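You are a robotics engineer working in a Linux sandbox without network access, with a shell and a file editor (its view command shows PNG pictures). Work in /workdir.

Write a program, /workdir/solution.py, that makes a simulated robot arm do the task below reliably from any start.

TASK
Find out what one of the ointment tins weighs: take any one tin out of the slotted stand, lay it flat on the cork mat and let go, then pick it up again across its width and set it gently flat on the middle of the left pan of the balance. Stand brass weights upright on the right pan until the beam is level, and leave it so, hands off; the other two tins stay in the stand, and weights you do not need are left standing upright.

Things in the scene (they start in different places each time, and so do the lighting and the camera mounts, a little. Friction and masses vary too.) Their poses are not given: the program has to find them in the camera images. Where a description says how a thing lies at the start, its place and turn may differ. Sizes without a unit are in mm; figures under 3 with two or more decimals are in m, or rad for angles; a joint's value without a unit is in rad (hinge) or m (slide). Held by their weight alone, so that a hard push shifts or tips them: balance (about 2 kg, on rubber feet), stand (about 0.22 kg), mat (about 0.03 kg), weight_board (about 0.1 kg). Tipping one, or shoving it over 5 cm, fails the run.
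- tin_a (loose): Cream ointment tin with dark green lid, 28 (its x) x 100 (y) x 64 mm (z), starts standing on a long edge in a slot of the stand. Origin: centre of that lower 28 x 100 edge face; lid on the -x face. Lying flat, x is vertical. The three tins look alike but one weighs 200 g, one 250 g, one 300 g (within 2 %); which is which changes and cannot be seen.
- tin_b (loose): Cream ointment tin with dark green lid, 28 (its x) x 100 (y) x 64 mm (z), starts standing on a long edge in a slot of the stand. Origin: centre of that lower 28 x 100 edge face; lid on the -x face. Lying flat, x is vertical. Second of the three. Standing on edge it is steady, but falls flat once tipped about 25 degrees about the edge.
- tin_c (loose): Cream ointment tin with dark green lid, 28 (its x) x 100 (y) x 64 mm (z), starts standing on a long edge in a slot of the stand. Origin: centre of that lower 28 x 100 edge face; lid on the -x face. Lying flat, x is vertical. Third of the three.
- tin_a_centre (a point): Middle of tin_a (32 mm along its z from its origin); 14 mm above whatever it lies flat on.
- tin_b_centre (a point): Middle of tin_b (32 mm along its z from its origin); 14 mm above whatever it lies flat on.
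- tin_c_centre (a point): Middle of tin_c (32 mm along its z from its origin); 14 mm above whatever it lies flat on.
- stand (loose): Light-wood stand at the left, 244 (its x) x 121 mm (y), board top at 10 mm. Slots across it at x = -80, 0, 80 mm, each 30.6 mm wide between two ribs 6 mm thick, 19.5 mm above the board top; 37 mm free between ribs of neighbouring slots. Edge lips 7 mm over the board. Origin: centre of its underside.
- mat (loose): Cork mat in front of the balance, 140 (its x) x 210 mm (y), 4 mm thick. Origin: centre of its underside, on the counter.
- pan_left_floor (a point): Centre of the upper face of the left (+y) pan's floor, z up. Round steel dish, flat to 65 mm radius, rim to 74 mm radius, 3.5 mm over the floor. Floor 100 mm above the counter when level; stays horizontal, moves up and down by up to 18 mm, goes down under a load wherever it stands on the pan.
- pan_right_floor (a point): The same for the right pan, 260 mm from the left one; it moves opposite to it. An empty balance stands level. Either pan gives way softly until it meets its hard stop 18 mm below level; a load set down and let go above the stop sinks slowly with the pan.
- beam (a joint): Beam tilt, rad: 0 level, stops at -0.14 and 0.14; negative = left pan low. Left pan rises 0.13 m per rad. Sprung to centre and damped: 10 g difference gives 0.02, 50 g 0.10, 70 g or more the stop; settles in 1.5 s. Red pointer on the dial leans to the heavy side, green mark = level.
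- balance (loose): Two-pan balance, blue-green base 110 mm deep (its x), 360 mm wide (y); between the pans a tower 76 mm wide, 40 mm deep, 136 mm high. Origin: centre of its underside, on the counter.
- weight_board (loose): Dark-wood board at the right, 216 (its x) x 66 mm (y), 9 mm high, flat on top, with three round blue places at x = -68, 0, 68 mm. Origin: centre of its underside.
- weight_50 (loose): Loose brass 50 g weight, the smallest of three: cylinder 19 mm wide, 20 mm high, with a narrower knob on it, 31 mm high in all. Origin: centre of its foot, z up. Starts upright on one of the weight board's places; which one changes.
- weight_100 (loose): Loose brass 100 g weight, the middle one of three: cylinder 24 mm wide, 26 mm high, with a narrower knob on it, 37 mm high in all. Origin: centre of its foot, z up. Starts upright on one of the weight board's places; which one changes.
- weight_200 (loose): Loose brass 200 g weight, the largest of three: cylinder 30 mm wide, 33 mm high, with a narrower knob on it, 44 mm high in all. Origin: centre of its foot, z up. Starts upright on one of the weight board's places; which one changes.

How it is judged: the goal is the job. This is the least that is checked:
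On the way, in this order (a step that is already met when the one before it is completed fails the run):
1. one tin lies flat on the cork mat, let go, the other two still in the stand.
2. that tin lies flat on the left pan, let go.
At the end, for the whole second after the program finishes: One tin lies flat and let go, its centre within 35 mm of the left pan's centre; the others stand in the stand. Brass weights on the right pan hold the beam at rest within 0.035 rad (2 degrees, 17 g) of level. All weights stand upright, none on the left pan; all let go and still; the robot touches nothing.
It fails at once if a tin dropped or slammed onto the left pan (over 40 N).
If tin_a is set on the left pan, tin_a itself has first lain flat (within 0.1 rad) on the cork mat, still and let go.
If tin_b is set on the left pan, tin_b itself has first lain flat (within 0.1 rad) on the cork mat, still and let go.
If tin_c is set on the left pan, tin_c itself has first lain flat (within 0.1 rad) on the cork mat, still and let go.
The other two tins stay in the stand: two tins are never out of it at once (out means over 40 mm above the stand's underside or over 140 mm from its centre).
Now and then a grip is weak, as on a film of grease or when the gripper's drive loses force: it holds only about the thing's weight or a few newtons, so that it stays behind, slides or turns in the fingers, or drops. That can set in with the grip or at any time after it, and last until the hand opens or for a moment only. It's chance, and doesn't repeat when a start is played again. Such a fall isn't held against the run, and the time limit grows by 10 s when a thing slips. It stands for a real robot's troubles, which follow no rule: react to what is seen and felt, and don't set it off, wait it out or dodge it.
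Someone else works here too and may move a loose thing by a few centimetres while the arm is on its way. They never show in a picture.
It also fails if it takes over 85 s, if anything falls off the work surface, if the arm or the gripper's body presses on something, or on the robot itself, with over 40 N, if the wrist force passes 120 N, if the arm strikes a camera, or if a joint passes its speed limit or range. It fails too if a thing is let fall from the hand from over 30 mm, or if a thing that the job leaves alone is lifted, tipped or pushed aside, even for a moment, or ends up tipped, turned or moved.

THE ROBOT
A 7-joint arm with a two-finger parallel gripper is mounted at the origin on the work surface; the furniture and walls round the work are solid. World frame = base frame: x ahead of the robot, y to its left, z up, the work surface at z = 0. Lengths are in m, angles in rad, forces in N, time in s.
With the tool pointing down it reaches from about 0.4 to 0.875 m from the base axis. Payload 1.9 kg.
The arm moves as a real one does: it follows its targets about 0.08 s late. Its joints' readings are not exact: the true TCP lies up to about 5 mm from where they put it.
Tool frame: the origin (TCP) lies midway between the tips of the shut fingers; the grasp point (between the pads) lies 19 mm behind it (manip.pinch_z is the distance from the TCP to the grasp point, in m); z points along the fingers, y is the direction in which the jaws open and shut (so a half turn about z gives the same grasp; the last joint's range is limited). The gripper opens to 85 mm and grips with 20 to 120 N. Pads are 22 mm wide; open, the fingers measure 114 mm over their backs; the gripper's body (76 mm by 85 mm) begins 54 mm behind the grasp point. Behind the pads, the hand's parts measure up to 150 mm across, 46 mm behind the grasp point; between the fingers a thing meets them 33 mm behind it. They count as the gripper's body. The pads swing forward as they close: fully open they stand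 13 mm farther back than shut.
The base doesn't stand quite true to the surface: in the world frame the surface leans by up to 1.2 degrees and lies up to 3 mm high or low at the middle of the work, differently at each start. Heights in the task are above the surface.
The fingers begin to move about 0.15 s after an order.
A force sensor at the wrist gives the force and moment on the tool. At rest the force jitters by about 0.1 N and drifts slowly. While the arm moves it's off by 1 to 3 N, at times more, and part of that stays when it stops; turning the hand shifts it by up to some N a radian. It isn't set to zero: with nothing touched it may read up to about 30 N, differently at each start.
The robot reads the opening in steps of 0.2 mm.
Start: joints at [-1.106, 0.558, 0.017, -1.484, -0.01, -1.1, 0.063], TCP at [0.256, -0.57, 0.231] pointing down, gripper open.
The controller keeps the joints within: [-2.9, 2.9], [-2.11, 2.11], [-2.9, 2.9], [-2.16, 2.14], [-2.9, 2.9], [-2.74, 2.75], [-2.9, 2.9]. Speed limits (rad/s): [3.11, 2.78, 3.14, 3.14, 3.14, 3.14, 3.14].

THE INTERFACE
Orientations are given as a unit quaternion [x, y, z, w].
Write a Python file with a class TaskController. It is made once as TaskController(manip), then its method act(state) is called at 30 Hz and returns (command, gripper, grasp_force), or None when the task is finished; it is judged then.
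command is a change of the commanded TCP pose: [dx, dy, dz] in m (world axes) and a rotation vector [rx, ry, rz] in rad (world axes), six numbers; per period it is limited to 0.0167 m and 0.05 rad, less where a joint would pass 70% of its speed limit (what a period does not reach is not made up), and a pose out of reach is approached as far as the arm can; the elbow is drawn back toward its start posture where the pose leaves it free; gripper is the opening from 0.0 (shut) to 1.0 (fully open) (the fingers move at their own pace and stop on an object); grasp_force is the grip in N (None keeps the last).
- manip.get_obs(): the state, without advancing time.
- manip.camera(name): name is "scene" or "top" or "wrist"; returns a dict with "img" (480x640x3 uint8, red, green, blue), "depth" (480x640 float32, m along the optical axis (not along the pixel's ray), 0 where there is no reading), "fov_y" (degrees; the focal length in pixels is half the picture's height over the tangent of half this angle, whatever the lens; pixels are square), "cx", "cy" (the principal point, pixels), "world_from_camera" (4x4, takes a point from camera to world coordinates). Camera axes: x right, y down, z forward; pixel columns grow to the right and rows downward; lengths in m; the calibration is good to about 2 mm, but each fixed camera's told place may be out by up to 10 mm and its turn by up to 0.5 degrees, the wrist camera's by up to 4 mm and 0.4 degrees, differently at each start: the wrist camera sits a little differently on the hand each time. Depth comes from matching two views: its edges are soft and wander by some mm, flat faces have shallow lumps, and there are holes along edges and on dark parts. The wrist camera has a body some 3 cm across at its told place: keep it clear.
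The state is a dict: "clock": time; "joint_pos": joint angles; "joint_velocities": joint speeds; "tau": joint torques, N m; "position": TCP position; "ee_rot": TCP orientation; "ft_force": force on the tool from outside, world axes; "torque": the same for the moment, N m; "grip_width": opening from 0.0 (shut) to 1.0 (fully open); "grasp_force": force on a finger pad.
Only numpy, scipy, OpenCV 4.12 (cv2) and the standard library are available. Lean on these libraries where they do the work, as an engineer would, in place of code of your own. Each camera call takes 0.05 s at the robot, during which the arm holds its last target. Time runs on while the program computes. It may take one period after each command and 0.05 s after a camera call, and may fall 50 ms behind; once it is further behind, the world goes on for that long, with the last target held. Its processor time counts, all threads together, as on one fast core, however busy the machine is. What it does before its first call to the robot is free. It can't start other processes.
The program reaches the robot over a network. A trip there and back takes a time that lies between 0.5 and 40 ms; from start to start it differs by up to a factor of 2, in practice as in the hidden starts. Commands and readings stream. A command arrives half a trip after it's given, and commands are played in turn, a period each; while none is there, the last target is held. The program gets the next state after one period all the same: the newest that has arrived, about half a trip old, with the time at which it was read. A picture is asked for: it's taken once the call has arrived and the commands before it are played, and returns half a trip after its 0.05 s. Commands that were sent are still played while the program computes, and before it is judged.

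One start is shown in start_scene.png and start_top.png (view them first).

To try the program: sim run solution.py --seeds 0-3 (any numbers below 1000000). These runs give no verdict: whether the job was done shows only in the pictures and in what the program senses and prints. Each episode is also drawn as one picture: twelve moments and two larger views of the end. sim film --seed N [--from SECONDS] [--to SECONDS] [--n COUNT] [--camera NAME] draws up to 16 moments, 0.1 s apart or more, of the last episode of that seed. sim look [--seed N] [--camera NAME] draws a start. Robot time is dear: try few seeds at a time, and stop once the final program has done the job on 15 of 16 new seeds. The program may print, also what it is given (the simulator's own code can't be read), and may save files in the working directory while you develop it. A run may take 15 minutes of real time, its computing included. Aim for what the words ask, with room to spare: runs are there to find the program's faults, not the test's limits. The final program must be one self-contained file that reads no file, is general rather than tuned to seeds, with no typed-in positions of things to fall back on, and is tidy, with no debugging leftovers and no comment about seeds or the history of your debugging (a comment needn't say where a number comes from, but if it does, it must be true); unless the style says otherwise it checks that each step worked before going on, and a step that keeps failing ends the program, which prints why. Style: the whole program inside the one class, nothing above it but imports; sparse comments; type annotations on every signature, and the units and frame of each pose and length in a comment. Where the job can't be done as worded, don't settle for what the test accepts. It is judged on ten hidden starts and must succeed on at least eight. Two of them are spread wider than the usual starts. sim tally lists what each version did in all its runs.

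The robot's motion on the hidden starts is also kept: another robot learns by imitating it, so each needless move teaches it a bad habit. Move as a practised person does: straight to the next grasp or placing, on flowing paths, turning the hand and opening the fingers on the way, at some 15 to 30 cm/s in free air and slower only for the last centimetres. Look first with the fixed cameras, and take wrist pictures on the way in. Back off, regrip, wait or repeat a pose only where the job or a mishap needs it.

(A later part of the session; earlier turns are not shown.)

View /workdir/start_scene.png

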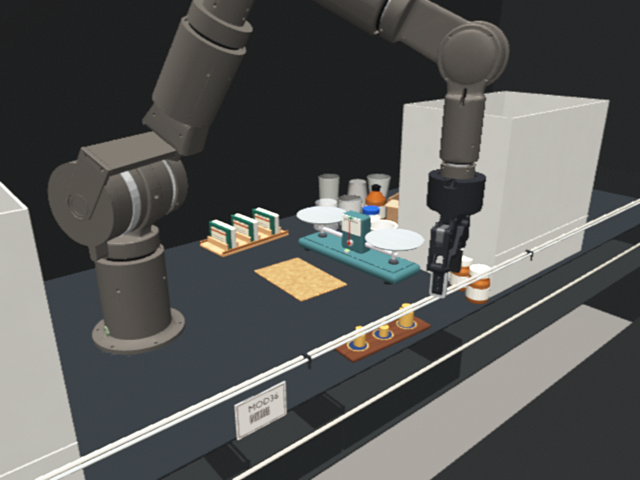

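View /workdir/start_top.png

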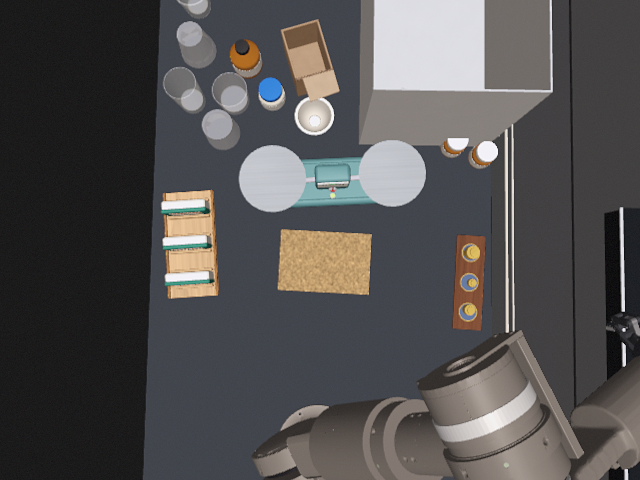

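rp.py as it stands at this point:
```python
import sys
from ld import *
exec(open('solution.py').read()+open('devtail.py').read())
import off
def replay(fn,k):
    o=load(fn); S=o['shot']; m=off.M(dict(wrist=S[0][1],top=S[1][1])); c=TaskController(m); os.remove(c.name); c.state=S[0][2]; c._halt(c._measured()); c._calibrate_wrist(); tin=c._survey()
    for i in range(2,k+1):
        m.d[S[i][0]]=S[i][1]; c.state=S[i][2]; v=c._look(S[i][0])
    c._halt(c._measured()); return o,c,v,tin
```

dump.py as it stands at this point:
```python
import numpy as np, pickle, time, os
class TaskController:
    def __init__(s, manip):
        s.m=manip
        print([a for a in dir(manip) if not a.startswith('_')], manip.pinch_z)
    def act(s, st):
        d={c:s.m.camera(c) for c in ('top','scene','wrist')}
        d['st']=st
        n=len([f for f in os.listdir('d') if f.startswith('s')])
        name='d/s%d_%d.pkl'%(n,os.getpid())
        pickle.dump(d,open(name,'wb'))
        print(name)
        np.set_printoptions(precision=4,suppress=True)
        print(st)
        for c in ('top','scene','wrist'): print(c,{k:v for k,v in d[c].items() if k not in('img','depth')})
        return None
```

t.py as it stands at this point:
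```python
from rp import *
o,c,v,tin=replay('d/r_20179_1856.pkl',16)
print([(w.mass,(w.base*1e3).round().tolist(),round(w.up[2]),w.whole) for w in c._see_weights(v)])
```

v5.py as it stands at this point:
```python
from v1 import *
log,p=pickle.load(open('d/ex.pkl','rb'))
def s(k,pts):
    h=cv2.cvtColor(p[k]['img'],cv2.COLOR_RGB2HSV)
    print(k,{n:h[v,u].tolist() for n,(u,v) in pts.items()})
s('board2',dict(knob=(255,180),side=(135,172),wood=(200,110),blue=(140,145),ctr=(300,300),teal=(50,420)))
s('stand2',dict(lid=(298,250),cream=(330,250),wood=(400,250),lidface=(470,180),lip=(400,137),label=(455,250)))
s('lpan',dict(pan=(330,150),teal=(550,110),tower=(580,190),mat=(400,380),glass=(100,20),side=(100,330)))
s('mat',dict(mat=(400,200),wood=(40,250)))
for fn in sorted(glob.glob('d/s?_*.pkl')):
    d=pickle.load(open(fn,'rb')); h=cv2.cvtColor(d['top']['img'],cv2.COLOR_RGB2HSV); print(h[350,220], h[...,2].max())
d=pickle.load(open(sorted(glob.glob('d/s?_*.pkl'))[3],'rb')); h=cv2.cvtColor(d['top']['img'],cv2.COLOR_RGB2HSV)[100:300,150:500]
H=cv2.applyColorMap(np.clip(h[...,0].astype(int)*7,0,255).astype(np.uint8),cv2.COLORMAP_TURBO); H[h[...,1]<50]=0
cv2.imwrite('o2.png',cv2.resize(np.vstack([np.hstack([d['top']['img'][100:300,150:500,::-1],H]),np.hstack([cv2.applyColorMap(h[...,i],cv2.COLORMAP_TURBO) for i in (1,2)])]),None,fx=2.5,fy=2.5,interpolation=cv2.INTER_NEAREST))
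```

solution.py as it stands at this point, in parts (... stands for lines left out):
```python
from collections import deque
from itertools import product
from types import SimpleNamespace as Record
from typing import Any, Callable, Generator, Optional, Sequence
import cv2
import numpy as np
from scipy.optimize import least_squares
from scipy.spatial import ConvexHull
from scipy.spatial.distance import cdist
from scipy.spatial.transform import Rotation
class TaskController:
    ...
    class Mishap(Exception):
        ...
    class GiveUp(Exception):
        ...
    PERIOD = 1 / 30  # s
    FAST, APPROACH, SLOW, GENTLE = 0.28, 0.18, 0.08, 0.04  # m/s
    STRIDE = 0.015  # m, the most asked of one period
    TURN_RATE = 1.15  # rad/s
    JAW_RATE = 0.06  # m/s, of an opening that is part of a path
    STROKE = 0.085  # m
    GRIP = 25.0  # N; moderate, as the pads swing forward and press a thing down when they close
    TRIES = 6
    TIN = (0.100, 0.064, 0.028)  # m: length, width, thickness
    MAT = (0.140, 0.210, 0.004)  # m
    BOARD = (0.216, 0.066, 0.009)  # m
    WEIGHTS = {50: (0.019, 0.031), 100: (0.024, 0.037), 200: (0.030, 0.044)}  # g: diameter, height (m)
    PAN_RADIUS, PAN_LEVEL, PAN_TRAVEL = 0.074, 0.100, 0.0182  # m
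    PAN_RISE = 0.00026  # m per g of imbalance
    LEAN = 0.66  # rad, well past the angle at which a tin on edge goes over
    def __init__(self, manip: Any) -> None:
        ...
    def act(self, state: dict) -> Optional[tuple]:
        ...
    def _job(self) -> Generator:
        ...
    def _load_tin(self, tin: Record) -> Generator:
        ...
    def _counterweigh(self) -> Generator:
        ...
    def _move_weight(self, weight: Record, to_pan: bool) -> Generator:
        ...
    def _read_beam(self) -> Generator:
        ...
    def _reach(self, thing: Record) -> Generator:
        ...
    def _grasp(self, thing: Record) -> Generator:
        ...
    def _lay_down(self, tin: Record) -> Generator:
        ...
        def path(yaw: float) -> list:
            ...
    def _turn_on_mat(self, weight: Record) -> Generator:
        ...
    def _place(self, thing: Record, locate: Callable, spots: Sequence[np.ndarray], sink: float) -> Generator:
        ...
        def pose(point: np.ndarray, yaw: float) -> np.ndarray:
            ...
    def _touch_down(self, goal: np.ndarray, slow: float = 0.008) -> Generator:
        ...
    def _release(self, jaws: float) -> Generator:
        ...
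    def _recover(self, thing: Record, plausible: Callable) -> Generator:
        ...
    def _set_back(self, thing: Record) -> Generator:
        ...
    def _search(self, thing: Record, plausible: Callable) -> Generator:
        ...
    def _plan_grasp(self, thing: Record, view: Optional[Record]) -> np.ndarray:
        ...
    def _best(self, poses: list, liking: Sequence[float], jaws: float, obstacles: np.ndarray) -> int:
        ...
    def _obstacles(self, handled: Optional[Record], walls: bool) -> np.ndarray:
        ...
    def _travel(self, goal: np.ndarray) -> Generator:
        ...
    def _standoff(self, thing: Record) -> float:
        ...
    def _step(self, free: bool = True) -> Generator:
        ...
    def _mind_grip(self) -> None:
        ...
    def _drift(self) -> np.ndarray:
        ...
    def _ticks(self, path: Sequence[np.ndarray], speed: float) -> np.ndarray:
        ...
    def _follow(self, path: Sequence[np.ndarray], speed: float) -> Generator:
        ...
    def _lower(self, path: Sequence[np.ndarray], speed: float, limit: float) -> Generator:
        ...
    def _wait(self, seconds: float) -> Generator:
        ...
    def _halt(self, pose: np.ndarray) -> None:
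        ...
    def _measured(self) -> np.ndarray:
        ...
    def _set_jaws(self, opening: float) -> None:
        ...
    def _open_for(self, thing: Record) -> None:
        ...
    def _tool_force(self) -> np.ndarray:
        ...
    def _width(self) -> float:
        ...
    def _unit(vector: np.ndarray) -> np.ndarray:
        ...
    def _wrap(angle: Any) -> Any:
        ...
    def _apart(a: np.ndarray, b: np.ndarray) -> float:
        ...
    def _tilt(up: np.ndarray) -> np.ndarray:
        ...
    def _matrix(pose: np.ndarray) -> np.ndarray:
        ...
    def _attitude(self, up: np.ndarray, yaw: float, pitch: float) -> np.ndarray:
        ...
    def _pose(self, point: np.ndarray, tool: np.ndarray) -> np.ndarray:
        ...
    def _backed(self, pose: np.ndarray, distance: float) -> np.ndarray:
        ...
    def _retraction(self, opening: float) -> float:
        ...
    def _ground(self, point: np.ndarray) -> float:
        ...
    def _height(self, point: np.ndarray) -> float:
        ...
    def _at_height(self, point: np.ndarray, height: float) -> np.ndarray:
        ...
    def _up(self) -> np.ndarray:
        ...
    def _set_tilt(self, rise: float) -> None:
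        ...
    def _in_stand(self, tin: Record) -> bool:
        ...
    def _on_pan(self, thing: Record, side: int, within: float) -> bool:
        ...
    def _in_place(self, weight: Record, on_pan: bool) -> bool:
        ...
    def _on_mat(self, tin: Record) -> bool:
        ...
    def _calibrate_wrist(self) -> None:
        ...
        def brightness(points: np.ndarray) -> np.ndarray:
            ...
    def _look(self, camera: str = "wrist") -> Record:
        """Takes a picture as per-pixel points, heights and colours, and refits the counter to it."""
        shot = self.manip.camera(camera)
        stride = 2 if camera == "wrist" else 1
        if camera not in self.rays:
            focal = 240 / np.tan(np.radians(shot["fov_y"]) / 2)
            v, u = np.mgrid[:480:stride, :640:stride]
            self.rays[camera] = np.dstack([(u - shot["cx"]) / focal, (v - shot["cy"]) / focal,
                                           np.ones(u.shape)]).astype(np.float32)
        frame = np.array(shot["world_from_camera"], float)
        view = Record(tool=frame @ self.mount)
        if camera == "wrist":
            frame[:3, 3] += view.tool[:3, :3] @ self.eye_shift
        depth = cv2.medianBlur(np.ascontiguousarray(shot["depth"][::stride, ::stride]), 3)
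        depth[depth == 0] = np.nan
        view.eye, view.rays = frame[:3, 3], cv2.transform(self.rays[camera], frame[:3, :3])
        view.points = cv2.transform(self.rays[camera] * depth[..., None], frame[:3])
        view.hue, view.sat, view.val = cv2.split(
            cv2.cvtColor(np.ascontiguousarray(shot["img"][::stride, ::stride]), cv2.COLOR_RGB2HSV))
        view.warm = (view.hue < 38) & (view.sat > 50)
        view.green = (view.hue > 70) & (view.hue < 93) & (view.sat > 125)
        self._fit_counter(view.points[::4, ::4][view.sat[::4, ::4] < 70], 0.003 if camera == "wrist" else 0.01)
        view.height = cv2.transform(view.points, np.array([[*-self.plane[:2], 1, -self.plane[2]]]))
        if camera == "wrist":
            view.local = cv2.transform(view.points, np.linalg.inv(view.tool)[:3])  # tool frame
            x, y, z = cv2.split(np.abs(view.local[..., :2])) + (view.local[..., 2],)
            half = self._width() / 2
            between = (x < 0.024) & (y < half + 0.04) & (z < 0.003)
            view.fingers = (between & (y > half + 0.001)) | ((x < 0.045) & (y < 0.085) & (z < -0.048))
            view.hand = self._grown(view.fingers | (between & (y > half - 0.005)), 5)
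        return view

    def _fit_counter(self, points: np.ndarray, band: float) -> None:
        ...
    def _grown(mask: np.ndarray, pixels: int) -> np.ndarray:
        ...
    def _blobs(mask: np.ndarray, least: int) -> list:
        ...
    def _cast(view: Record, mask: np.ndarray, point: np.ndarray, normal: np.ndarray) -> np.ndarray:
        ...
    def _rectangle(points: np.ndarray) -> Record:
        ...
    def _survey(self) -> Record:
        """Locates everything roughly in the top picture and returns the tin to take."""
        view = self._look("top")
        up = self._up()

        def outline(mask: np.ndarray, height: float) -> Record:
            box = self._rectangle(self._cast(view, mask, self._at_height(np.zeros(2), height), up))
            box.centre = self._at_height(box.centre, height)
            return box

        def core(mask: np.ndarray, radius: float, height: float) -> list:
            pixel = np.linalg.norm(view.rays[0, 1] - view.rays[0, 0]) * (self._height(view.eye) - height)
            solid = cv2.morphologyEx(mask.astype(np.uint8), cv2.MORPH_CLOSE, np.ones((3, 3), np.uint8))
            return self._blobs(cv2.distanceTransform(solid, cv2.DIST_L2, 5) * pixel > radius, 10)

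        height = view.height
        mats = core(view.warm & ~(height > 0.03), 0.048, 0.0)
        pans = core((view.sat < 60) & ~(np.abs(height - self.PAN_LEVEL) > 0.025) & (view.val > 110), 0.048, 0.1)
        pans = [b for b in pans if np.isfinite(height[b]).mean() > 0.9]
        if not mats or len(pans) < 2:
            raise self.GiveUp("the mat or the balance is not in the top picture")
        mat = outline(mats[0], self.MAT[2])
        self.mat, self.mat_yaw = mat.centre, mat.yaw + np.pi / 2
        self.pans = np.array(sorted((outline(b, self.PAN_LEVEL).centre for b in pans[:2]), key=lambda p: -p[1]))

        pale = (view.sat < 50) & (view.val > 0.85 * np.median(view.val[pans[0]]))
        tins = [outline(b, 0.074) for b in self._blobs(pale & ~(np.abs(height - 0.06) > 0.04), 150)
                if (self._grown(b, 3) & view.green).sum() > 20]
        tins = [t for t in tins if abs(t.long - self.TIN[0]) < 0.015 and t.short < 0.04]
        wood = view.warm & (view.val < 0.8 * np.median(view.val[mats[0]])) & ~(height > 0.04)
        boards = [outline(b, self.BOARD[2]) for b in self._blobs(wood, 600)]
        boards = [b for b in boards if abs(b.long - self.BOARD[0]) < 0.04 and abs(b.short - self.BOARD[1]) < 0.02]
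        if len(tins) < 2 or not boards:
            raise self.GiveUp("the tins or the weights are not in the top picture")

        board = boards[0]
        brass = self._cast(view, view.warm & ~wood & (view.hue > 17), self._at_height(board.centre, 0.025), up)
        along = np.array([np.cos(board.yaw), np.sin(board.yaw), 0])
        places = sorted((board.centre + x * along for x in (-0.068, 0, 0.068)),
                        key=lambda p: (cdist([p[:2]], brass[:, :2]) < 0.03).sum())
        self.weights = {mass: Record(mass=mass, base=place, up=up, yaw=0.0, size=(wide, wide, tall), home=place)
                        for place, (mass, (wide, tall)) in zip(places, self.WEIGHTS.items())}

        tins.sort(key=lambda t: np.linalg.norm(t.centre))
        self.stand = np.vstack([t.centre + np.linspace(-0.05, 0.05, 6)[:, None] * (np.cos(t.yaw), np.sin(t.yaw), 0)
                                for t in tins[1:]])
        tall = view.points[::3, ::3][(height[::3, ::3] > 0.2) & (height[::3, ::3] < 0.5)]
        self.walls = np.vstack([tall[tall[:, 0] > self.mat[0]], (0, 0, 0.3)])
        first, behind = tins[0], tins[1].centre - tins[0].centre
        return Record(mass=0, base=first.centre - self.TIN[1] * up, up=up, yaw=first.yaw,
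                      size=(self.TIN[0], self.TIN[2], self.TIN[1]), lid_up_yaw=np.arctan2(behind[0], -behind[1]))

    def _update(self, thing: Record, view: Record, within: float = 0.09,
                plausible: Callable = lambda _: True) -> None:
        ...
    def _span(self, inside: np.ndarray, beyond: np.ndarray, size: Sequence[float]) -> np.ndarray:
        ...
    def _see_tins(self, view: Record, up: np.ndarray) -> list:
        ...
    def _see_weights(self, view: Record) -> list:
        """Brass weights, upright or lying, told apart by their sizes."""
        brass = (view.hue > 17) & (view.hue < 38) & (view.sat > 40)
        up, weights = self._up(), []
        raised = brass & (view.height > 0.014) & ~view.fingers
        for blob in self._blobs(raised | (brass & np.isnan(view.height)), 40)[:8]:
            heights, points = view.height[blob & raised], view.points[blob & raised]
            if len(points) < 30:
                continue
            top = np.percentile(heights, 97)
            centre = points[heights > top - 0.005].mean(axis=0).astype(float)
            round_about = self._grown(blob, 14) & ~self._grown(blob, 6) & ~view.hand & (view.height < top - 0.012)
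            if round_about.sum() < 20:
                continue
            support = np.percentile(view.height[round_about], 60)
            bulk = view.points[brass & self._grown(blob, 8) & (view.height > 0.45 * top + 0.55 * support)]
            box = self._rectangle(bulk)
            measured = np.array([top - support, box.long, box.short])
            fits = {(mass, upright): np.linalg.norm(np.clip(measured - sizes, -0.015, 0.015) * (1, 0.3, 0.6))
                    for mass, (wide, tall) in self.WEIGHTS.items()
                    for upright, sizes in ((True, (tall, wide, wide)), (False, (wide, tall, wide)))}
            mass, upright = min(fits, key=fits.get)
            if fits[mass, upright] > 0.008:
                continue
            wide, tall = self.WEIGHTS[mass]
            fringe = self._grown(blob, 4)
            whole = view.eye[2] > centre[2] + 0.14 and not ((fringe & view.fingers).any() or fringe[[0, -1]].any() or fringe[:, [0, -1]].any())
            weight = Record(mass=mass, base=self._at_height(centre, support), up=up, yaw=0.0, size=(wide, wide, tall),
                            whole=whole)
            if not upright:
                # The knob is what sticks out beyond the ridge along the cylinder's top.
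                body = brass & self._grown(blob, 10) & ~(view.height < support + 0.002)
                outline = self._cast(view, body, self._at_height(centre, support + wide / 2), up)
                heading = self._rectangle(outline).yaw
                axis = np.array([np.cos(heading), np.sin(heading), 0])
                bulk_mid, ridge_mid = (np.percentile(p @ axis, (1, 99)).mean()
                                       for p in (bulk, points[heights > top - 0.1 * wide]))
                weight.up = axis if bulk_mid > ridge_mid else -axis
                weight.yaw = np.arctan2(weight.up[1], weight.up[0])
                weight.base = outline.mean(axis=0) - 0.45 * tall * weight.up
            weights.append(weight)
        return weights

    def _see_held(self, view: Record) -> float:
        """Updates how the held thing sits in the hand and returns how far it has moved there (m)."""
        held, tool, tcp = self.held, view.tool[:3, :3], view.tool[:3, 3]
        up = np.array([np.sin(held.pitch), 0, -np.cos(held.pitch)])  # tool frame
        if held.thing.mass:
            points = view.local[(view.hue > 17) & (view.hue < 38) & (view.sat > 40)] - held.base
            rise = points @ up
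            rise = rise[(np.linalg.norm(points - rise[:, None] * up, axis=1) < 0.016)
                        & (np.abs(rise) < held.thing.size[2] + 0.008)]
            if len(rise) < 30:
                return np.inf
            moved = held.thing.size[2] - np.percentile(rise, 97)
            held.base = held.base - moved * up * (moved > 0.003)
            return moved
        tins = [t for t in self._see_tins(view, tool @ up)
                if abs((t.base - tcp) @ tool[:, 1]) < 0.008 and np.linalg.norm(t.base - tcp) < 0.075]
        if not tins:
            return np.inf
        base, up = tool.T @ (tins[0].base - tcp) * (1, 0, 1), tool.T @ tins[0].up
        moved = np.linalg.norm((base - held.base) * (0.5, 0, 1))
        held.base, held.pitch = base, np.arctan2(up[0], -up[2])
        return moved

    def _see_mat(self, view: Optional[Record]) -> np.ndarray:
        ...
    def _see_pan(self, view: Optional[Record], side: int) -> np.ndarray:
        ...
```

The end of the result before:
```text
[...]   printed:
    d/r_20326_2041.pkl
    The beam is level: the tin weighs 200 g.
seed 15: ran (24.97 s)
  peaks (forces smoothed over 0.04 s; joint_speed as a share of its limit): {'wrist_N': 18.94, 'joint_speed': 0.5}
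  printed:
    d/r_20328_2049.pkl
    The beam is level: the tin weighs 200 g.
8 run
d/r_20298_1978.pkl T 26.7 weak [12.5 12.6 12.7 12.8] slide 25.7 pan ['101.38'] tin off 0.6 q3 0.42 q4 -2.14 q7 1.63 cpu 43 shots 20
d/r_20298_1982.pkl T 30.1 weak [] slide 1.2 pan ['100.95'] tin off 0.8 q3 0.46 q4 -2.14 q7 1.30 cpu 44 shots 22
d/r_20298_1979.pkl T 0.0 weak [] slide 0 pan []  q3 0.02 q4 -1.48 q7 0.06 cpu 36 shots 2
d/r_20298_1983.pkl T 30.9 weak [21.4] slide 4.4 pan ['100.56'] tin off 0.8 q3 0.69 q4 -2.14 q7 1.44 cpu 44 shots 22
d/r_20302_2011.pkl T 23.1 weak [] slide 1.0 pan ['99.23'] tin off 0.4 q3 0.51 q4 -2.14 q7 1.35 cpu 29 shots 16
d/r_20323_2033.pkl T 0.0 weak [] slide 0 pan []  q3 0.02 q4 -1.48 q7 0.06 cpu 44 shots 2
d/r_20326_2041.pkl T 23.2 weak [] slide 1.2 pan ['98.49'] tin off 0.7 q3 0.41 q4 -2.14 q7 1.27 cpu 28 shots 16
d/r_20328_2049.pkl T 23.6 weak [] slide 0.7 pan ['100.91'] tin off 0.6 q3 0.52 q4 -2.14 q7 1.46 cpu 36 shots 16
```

```bash
cd /workdir; cat > t.py <<'E'
from rp import *
ims=[]
for f in ('d/r_20298_1979.pkl','d/r_20323_2033.pkl'):
    im=load(f)['shot'][1][1]['img']; h=cv2.cvtColor(im,cv2.COLOR_RGB2HSV)[100:320,130:530]
    H=cv2.applyColorMap(np.clip(h[...,0].astype(int)*7,0,255).astype(np.uint8),cv2.COLORMAP_TURBO); H[h[...,1]<50]=0
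    ims.append(np.hstack([im[100:320,130:530,::-1],H,cv2.applyColorMap(h[...,2],cv2.COLORMAP_TURBO)]))
o,c,v,tin=replay('d/r_20179_1856.pkl',16)
hm=cv2.applyColorMap(np.clip(np.nan_to_num(v.height)/.06*255,0,255).astype(np.uint8),cv2.COLORMAP_TURBO); hm[np.isnan(v.height)]=0
brass=(v.hue>17)&(v.hue<38)&(v.sat>40); m=np.dstack([brass,v.fingers,v.height>.014]).astype(np.uint8)*255
row=np.zeros((240,1200,3),np.uint8); row[:,:320]=hm; row[:,320:640]=m; row[:,640:960]=cv2.applyColorMap(np.clip(v.hue.astype(int)*7,0,255).astype(np.uint8),cv2.COLORMAP_TURBO)
cv2.imwrite('o.png',cv2.resize(np.vstack(ims+[row]),None,fx=1.6,fy=1.6,interpolation=cv2.INTER_NEAREST))
for e in load('d/r_20298_1978.pkl')['ev'][8:24]: print(e[0])
E
python3 t.py | tail -16
```

View /workdir/o.png

```text
7.61 #5 mat [428.4 -29.3   3.6]
7.61 #5 held moved 3.0 [-0.5  0.  36.5] pitch -0.0 w 27.5 f 24.7
8.64 #5 lowered False err [ 1.1 -0.4  1.5] dF [-0.8  0.4  0.6] att [37.3 -3.  -4.6]
9.81 #5 plan [427.8 -29.2   4.7] [ 0.1  5.7 -4.6]
10.68 #5 plan [427.8 -29.2   4.7] [ 0.1  5.7 -4.6]
10.68 #6 see 0 [430.7 -28.3   3.9] h 4.2 yaw 176.1 tilt 0.0 (0.1, 0.064, 0.028) tcp [433.2 -26.8  57. ]
10.68 #6 plan [430.1 -28.2   4.9] [ 0.2  5.8 -3.9]
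11.78 #6 lowered False err [ 0.  -0.3  1.1] dF [ 0.3 -0.5  0.6] att [ 0.2  5.8 -3.9]
12.78 #7 held moved 25.7 [ 7.3 -0.  26.3] pitch -5.7 w 63.1 f 11.4
12.97 #8 held moved 14.5 [ 1.   0.  40.5] pitch -5.7 w 35.9 f 0.0
13.56 #9 see 0 [431.1 -28.5   3.8] h 4.2 yaw 175.7 tilt 0.0 (0.1, 0.064, 0.028) tcp [433.8 -26.8  43.1]
13.56 #9 plan [430.4 -28.5   4.9] [ 0.2  5.8 -4.4]
13.56 #10 see 0 [431.3 -28.4   3.8] h 4.2 yaw 175.4 tilt 0.0 (0.1, 0.064, 0.028) tcp [433.8 -26.8  43.1]
13.56 #10 plan [430.6 -28.4   4.9] [ 0.2  5.8 -4.6]
14.54 #10 lowered False err [ 0.3 -0.3  1. ] dF [-0.2  0.4 -0.1] att [ 0.2  5.8 -4.6]
15.54 #11 held moved 0.5 [-0.   0.   1.3] pitch -5.7 w 63.1 f 28.0
```

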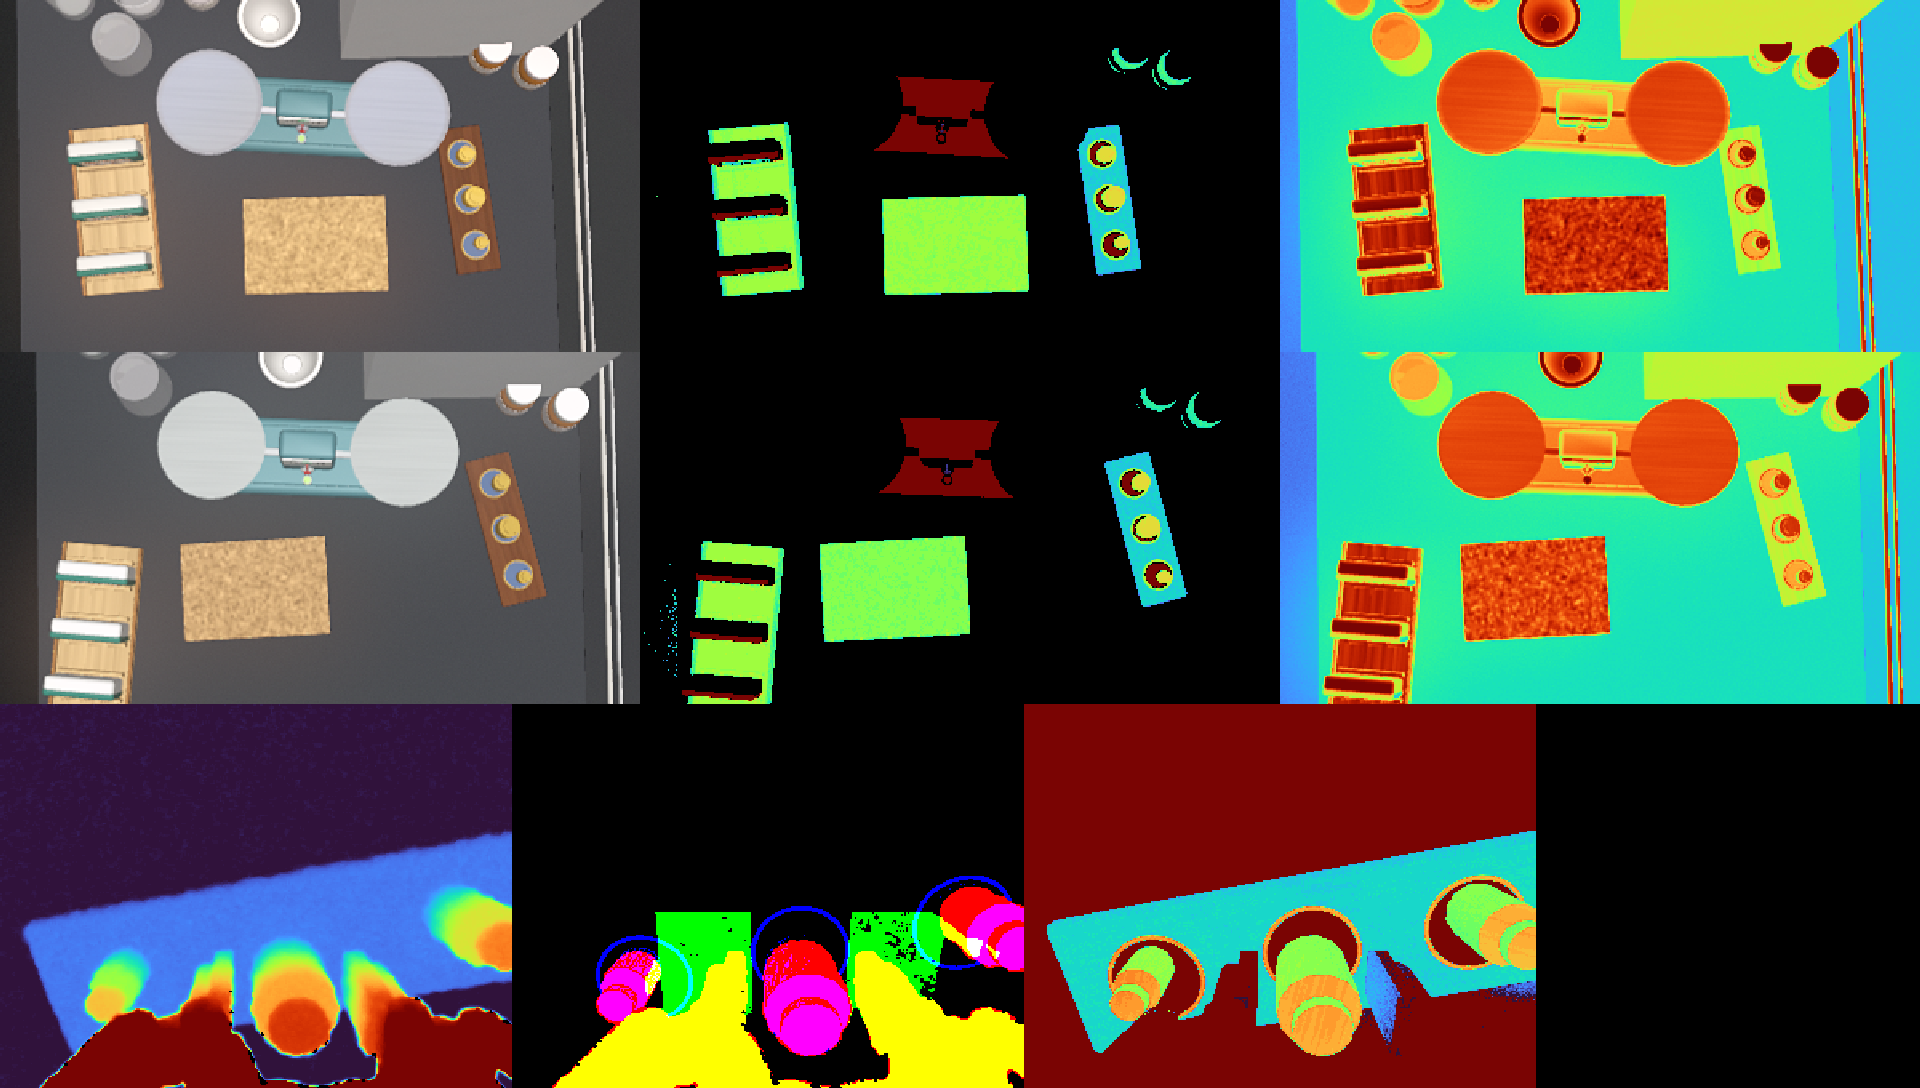

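```bash
cd /workdir; cat > dump.py <<'E'
import pickle, os, time
class TaskController:
    def __init__(s, manip): s.m=manip
    def act(s, st):
        d={c:s.m.camera(c) for c in ('top','wrist')}; d['st']=st
        name='d/t_%d_%d.pkl'%(time.time()%1e5,os.getpid()); pickle.dump(d,open(name,'wb')); print(name)
E
sim run dump.py --seeds 16-39 | grep -o -e '^seed [0-9]*' -e 'd/t_.*' | paste - - > seeds.txt
python3 - <<'E'
exec(open('ed.py').read())
rep("(view.hue > 70) & (view.hue < 93) & (view.sat > 125)","(view.hue > 65) & (view.hue < 100) & (view.sat > 65)")
rep('''        brass = (view.hue > 17) & (view.hue < 38) & (view.sat > 40)
        up, weights''','''        brass, up, weights''')
rep("brass, up, weights = self._up(), []","brass, up, weights = view.brass, self._up(), []")
rep("view.local[(view.hue > 17) & (view.hue < 38) & (view.sat > 40)]","view.local[view.brass]")
rep("        view.green =","        view.brass = (view.hue > 12) & (view.hue < 38) & (view.sat > 45)\n        view.green =")
block("        tins.sort(key","        self.stand = ",'''        tins.sort(key=lambda t: t.centre[0])
        behind = tins[-1].centre - tins[0].centre
        first = min(tins, key=lambda t: self._apart(t.centre, self.mat)
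                    + 5 * max(0.45 - np.linalg.norm(t.centre[:2]), 0))
''')
rep("for t in tins[1:]])","for t in tins if t is not first])")
rep("        first, behind = tins[0], tins[1].centre - tins[0].centre\n","")
save()
E
cat > sv.py <<'E'
from rp import *
import glob,builtins
L=[(l.split()[1],pickle.load(open(l.split()[2],'rb'))) for l in open('seeds.txt')]
for n,f in (('10','d/r_20298_1979.pkl'),('13','d/r_20323_2033.pkl')):
    S=load(f)['shot']; L.append((n,dict(wrist=S[0][1],top=S[1][1],st=S[0][2])))
L+=[('o',pickle.load(open(f,'rb'))) for f in sorted(glob.glob('d/s?_*.pkl'))[:2]]
ims=[]
for n,d in L:
    pr=builtins.print; builtins.print=lambda *a,**k:0
    c=TaskController(off.M(d)); os.remove(c.name); c.state=d['st']; c._halt(c._measured()); c._calibrate_wrist(); builtins.print=pr
    im=d['top']['img'][...,::-1].copy(); T=np.linalg.inv(d['top']['world_from_camera']); f=240/np.tan(np.radians(d['top']['fov_y'])/2)
    def px(p): q=T[:3,:3]@p+T[:3,3]; return int(round(q[0]/q[2]*f+d['top']['cx'])),int(round(q[1]/q[2]*f+d['top']['cy']))
    try:
        tin=c._survey()
        for p in [c.mat,*c.pans,tin.base+(0,0,.064)]: cv2.circle(im,px(p),3,(0,0,255),-1)
        for m,w in c.weights.items(): cv2.putText(im,str(m),px(w.base+(0,-.035,0)),0,.4,(0,255,0))
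        h=cv2.cvtColor(d['top']['img'],cv2.COLOR_RGB2HSV); g=lambda p:h[px(p)[1],px(p)[0]]
        print(n,'eye',c.eye_shift*1e3,'mat',c.mat[:2]*1e3,'pans',c.pans[:,:2].ravel()*1e3,'d %.0f'%(1e3*c._apart(*c.pans)),'tin',tin.base[:2]*1e3,len(c.stand),'w',c.weights[100].base[:2]*1e3,g(c.pans[0]),g(c.mat),g(np.array([.25,.2,0])))
    except Exception as e: print(n,'FAIL',e)
    im=im[90:350,130:530].copy(); cv2.putText(im,n,(5,20),0,.7,(0,255,255),2); ims.append(im)
while len(ims)%5: ims.append(ims[0]*0)
cv2.imwrite('o.png',np.vstack([np.hstack(ims[i:i+5]) for i in range(0,len(ims),5)]))
E
python3 sv.py
```

View /workdir/o.png

```text
16 eye [ 2. -1.  4.] mat [414.6 -25.2] pans [ 612.1   81.6  600.7 -177.7] d 260 tin [406.4 264.2] 12 w [ 337.9 -322.5] [ 83   5 205] [ 16 109 201] [107  23  77]
17 eye [-2.8 -1.   5. ] mat [405.  14.] pans [ 598.3  128.1  591.9 -129.9] d 258 tin [366.8 311.6] 12 w [ 525.7 -265.9] [117  12 206] [ 16  92 245] [113  23  87]
18 eye [ 2.  -2.3  4.5] mat [431.9  39.9] pans [ 619.9  114.2  597.  -142.5] d 258 tin [452.2 260.5] 12 w [ 395.  -263.5] [107  11 217] [ 16 108 227] [120   9  85]
19 eye [0.8 0.5 1.8] mat [424.8  21. ] pans [ 632.   106.4  598.6 -153. ] d 261 tin [455.  324.6] 12 w [ 496.9 -338. ] [120   2 206] [ 17 100 214] [115  18  84]
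20 eye [-0.5 -1.8  4. ] mat [410.1  -3.7] pans [ 581.9  109.4  585.2 -154.8] d 264 tin [446.9 254.9] 12 w [ 481.6 -266.9] [150   4 215] [ 15 112 200] [105  12  84]
21 eye [-1.8 -1.8  3.5] mat [429.3 -11.5] pans [ 629.9  119.9  607.6 -139.2] d 260 tin [500.4 265.9] 12 w [ 590.6 -273.9] [143   6 175] [ 15 109 212] [130  11  70]
22 eye [ 1.  -2.3  1. ] mat [434.4 -88.2] pans [ 618.9   94.4  627.5 -167.5] d 262 tin [454.9 278.9] 12 w [ 361.9 -297.5] [113  10 200] [ 16 115 187] [110  21  73]
23 eye [ 0.2 -2.   5.8] mat [422.2  -1.3] pans [ 620.7  112.7  594.6 -144.2] d 258 tin [464.6 262.6] 12 w [ 405.5 -258.4] [170  11 218] [ 18 119 212] [105   6  79]
24 eye [-3.5  1.5  0.5] mat [421.7  33.4] pans [ 602.2  114.   606.2 -150.2] d 264 tin [439.3 297.1] 12 w [ 423.4 -272. ] [150   4 196] [ 16 112 189] [100  11  72]
25 eye [1.5 0.8 2.3] mat [402.8   6.6] pans [ 590.8   82.5  587.5 -178.7] d 261 tin [420.2 251.4] 12 w [ 431.9 -276.4] [138  13 197] [ 15 108 210] [150  12  85]
26 eye [ 2.8 -0.8  3.5] mat [420.9  64.4] pans [ 588.8  136.2  598.8 -125. ] d 261 tin [424.3 288.3] 12 w [ 441.4 -303.6] [150   4 178] [ 16 115 198] [130  11  70]
27 eye [-0.5 -4.   1. ] mat [444.1 -91.4] pans [ 629.5  102.7  618.3 -155.9] d 259 tin [460.  259.2] 12 w [ 455.9 -311.1] [107   8 221] [ 18  97 233] [107  21  86]
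28 eye [-2.   0.2  1. ] mat [417.9 -67.8] pans [ 629.9  110.9  598.7 -148.1] d 261 tin [417.6 318.6] 12 w [ 449.4 -311. ] [175   7 215] [ 18 108 233] [120   6  80]
29 eye [ 1.5 -2.   4.5] mat [430.6 -25.2] pans [ 611.6   99.6  600.5 -162.5] d 262 tin [430.3 291.8] 12 w [ 495.2 -291.7] [120  11 210] [ 16 110 217] [110  19  79]
30 eye [ 2.  -1.8  0. ] mat [409.6 -75.4] pans [ 576.   110.3  583.4 -149.5] d 260 tin [445.2 302.6] 12 w [ 377.1 -291.7] [168   6 217] [ 16 106 216] [105  18  83]
31 eye [-2.3 -4.2  3. ] mat [433.8 -20.9] pans [ 627.5   67.6  622.1 -194.6] d 262 tin [454.5 279.8] 12 w [ 504.7 -330.8] [150   6 212] [ 16  99 225] [111  22  81]
32 eye [-0.5 -1.   4.2] mat [447.4 -88.4] pans [ 617.2  112.4  604.1 -140.4] d 253 tin [399.7 319.4] 12 w [ 518.3 -270. ] [  0  10 187] [ 17 118 201] [120  11  71]
33 eye [-3.5 -1.8  1.8] mat [406.8  55.7] pans [ 608.2  101.9  591.  -158.6] d 261 tin [414.7 250.7] 12 w [ 344.7 -288.6] [  9  10 182] [ 15 117 186] [105  15  69]
34 eye [2. 0. 3.] mat [407.9   7.4] pans [ 578.5  111.   587.4 -152.3] d 264 tin [398.3 261.6] 12 w [ 450.4 -283.2] [111   9 199] [ 16 108 196] [115  18  84]
35 eye [ 2.  -2.3 -0.8] mat [433.7 -12.9] pans [ 605.2  118.8  631.1 -140.1] d 260 tin [392.1 254.4] 12 w [ 331.8 -281.8] [107  12 187] [ 16 101 219] [110  28  81]
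36 eye [-0.8 -3.   0.5] mat [ 411.2 -109. ] pans [ 584.5   87.   579.7 -171. ] d 258 tin [423. 271.] 12 w [ 438.4 -317.2] [105  16 191] [ 17 109 199] [107  31  74]
37 eye [ 0.8 -0.5  0.2] mat [445.4 -56.3] pans [ 624.8   87.4  633.6 -172.3] d 260 tin [509.6 310.3] 12 w [ 381.5 -294.2] [120   3 187] [ 16 115 209] [113  14  72]
38 eye [ 1.5 -2.3  3.5] mat [426.1 -54.4] pans [ 603.   110.4  609.  -149.5] d 260 tin [452.7 266.8] 12 w [ 571.3 -294.4] [105   3 185] [ 16 118 186] [120  14  74]
39 eye [-2.  -3.3  1.8] mat [412.8 -17.8] pans [ 606.8  115.8  598.  -142.6] d 258 tin [418.4 281.1] 12 w [ 419.  -281.9] [108  12 207] [ 17 117 210] [115  20  75]
10 eye [2.  0.8 0. ] mat [416.4 -33.6] pans [ 615.9  109.7  595.7 -152.2] d 263 tin [401.8 251.8] 12 w [ 543.8 -252.6] [120  13 212] [ 18 112 226] [158  12  85]
13 eye [-0.2 -3.5  4. ] mat [433.9  86.2] pans [ 629.3  134.8  614.6 -128.3] d 263 tin [463.6 303.9] 12 w [ 579.2 -260.7] [ 80   4 213] [ 17 108 211] [130   9  84]
o eye [-0.8 -1.8  4.2] mat [463.4 -54.4] pans [ 617.1   90.8  625.7 -170.5] d 261 tin [472.9 283.8] 12 w [ 520.8 -328.8] [158   9 215] [ 15 108 218] [114  16  82]
o eye [ 2.5 -2.3  2.3] mat [427.7  38.5] pans [ 618.3   83.6  588.3 -177.9] d 263 tin [424.9 318.3] 12 w [ 432.4 -291.4] [165   2 209] [ 17 113 214] [114  15  83]
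```

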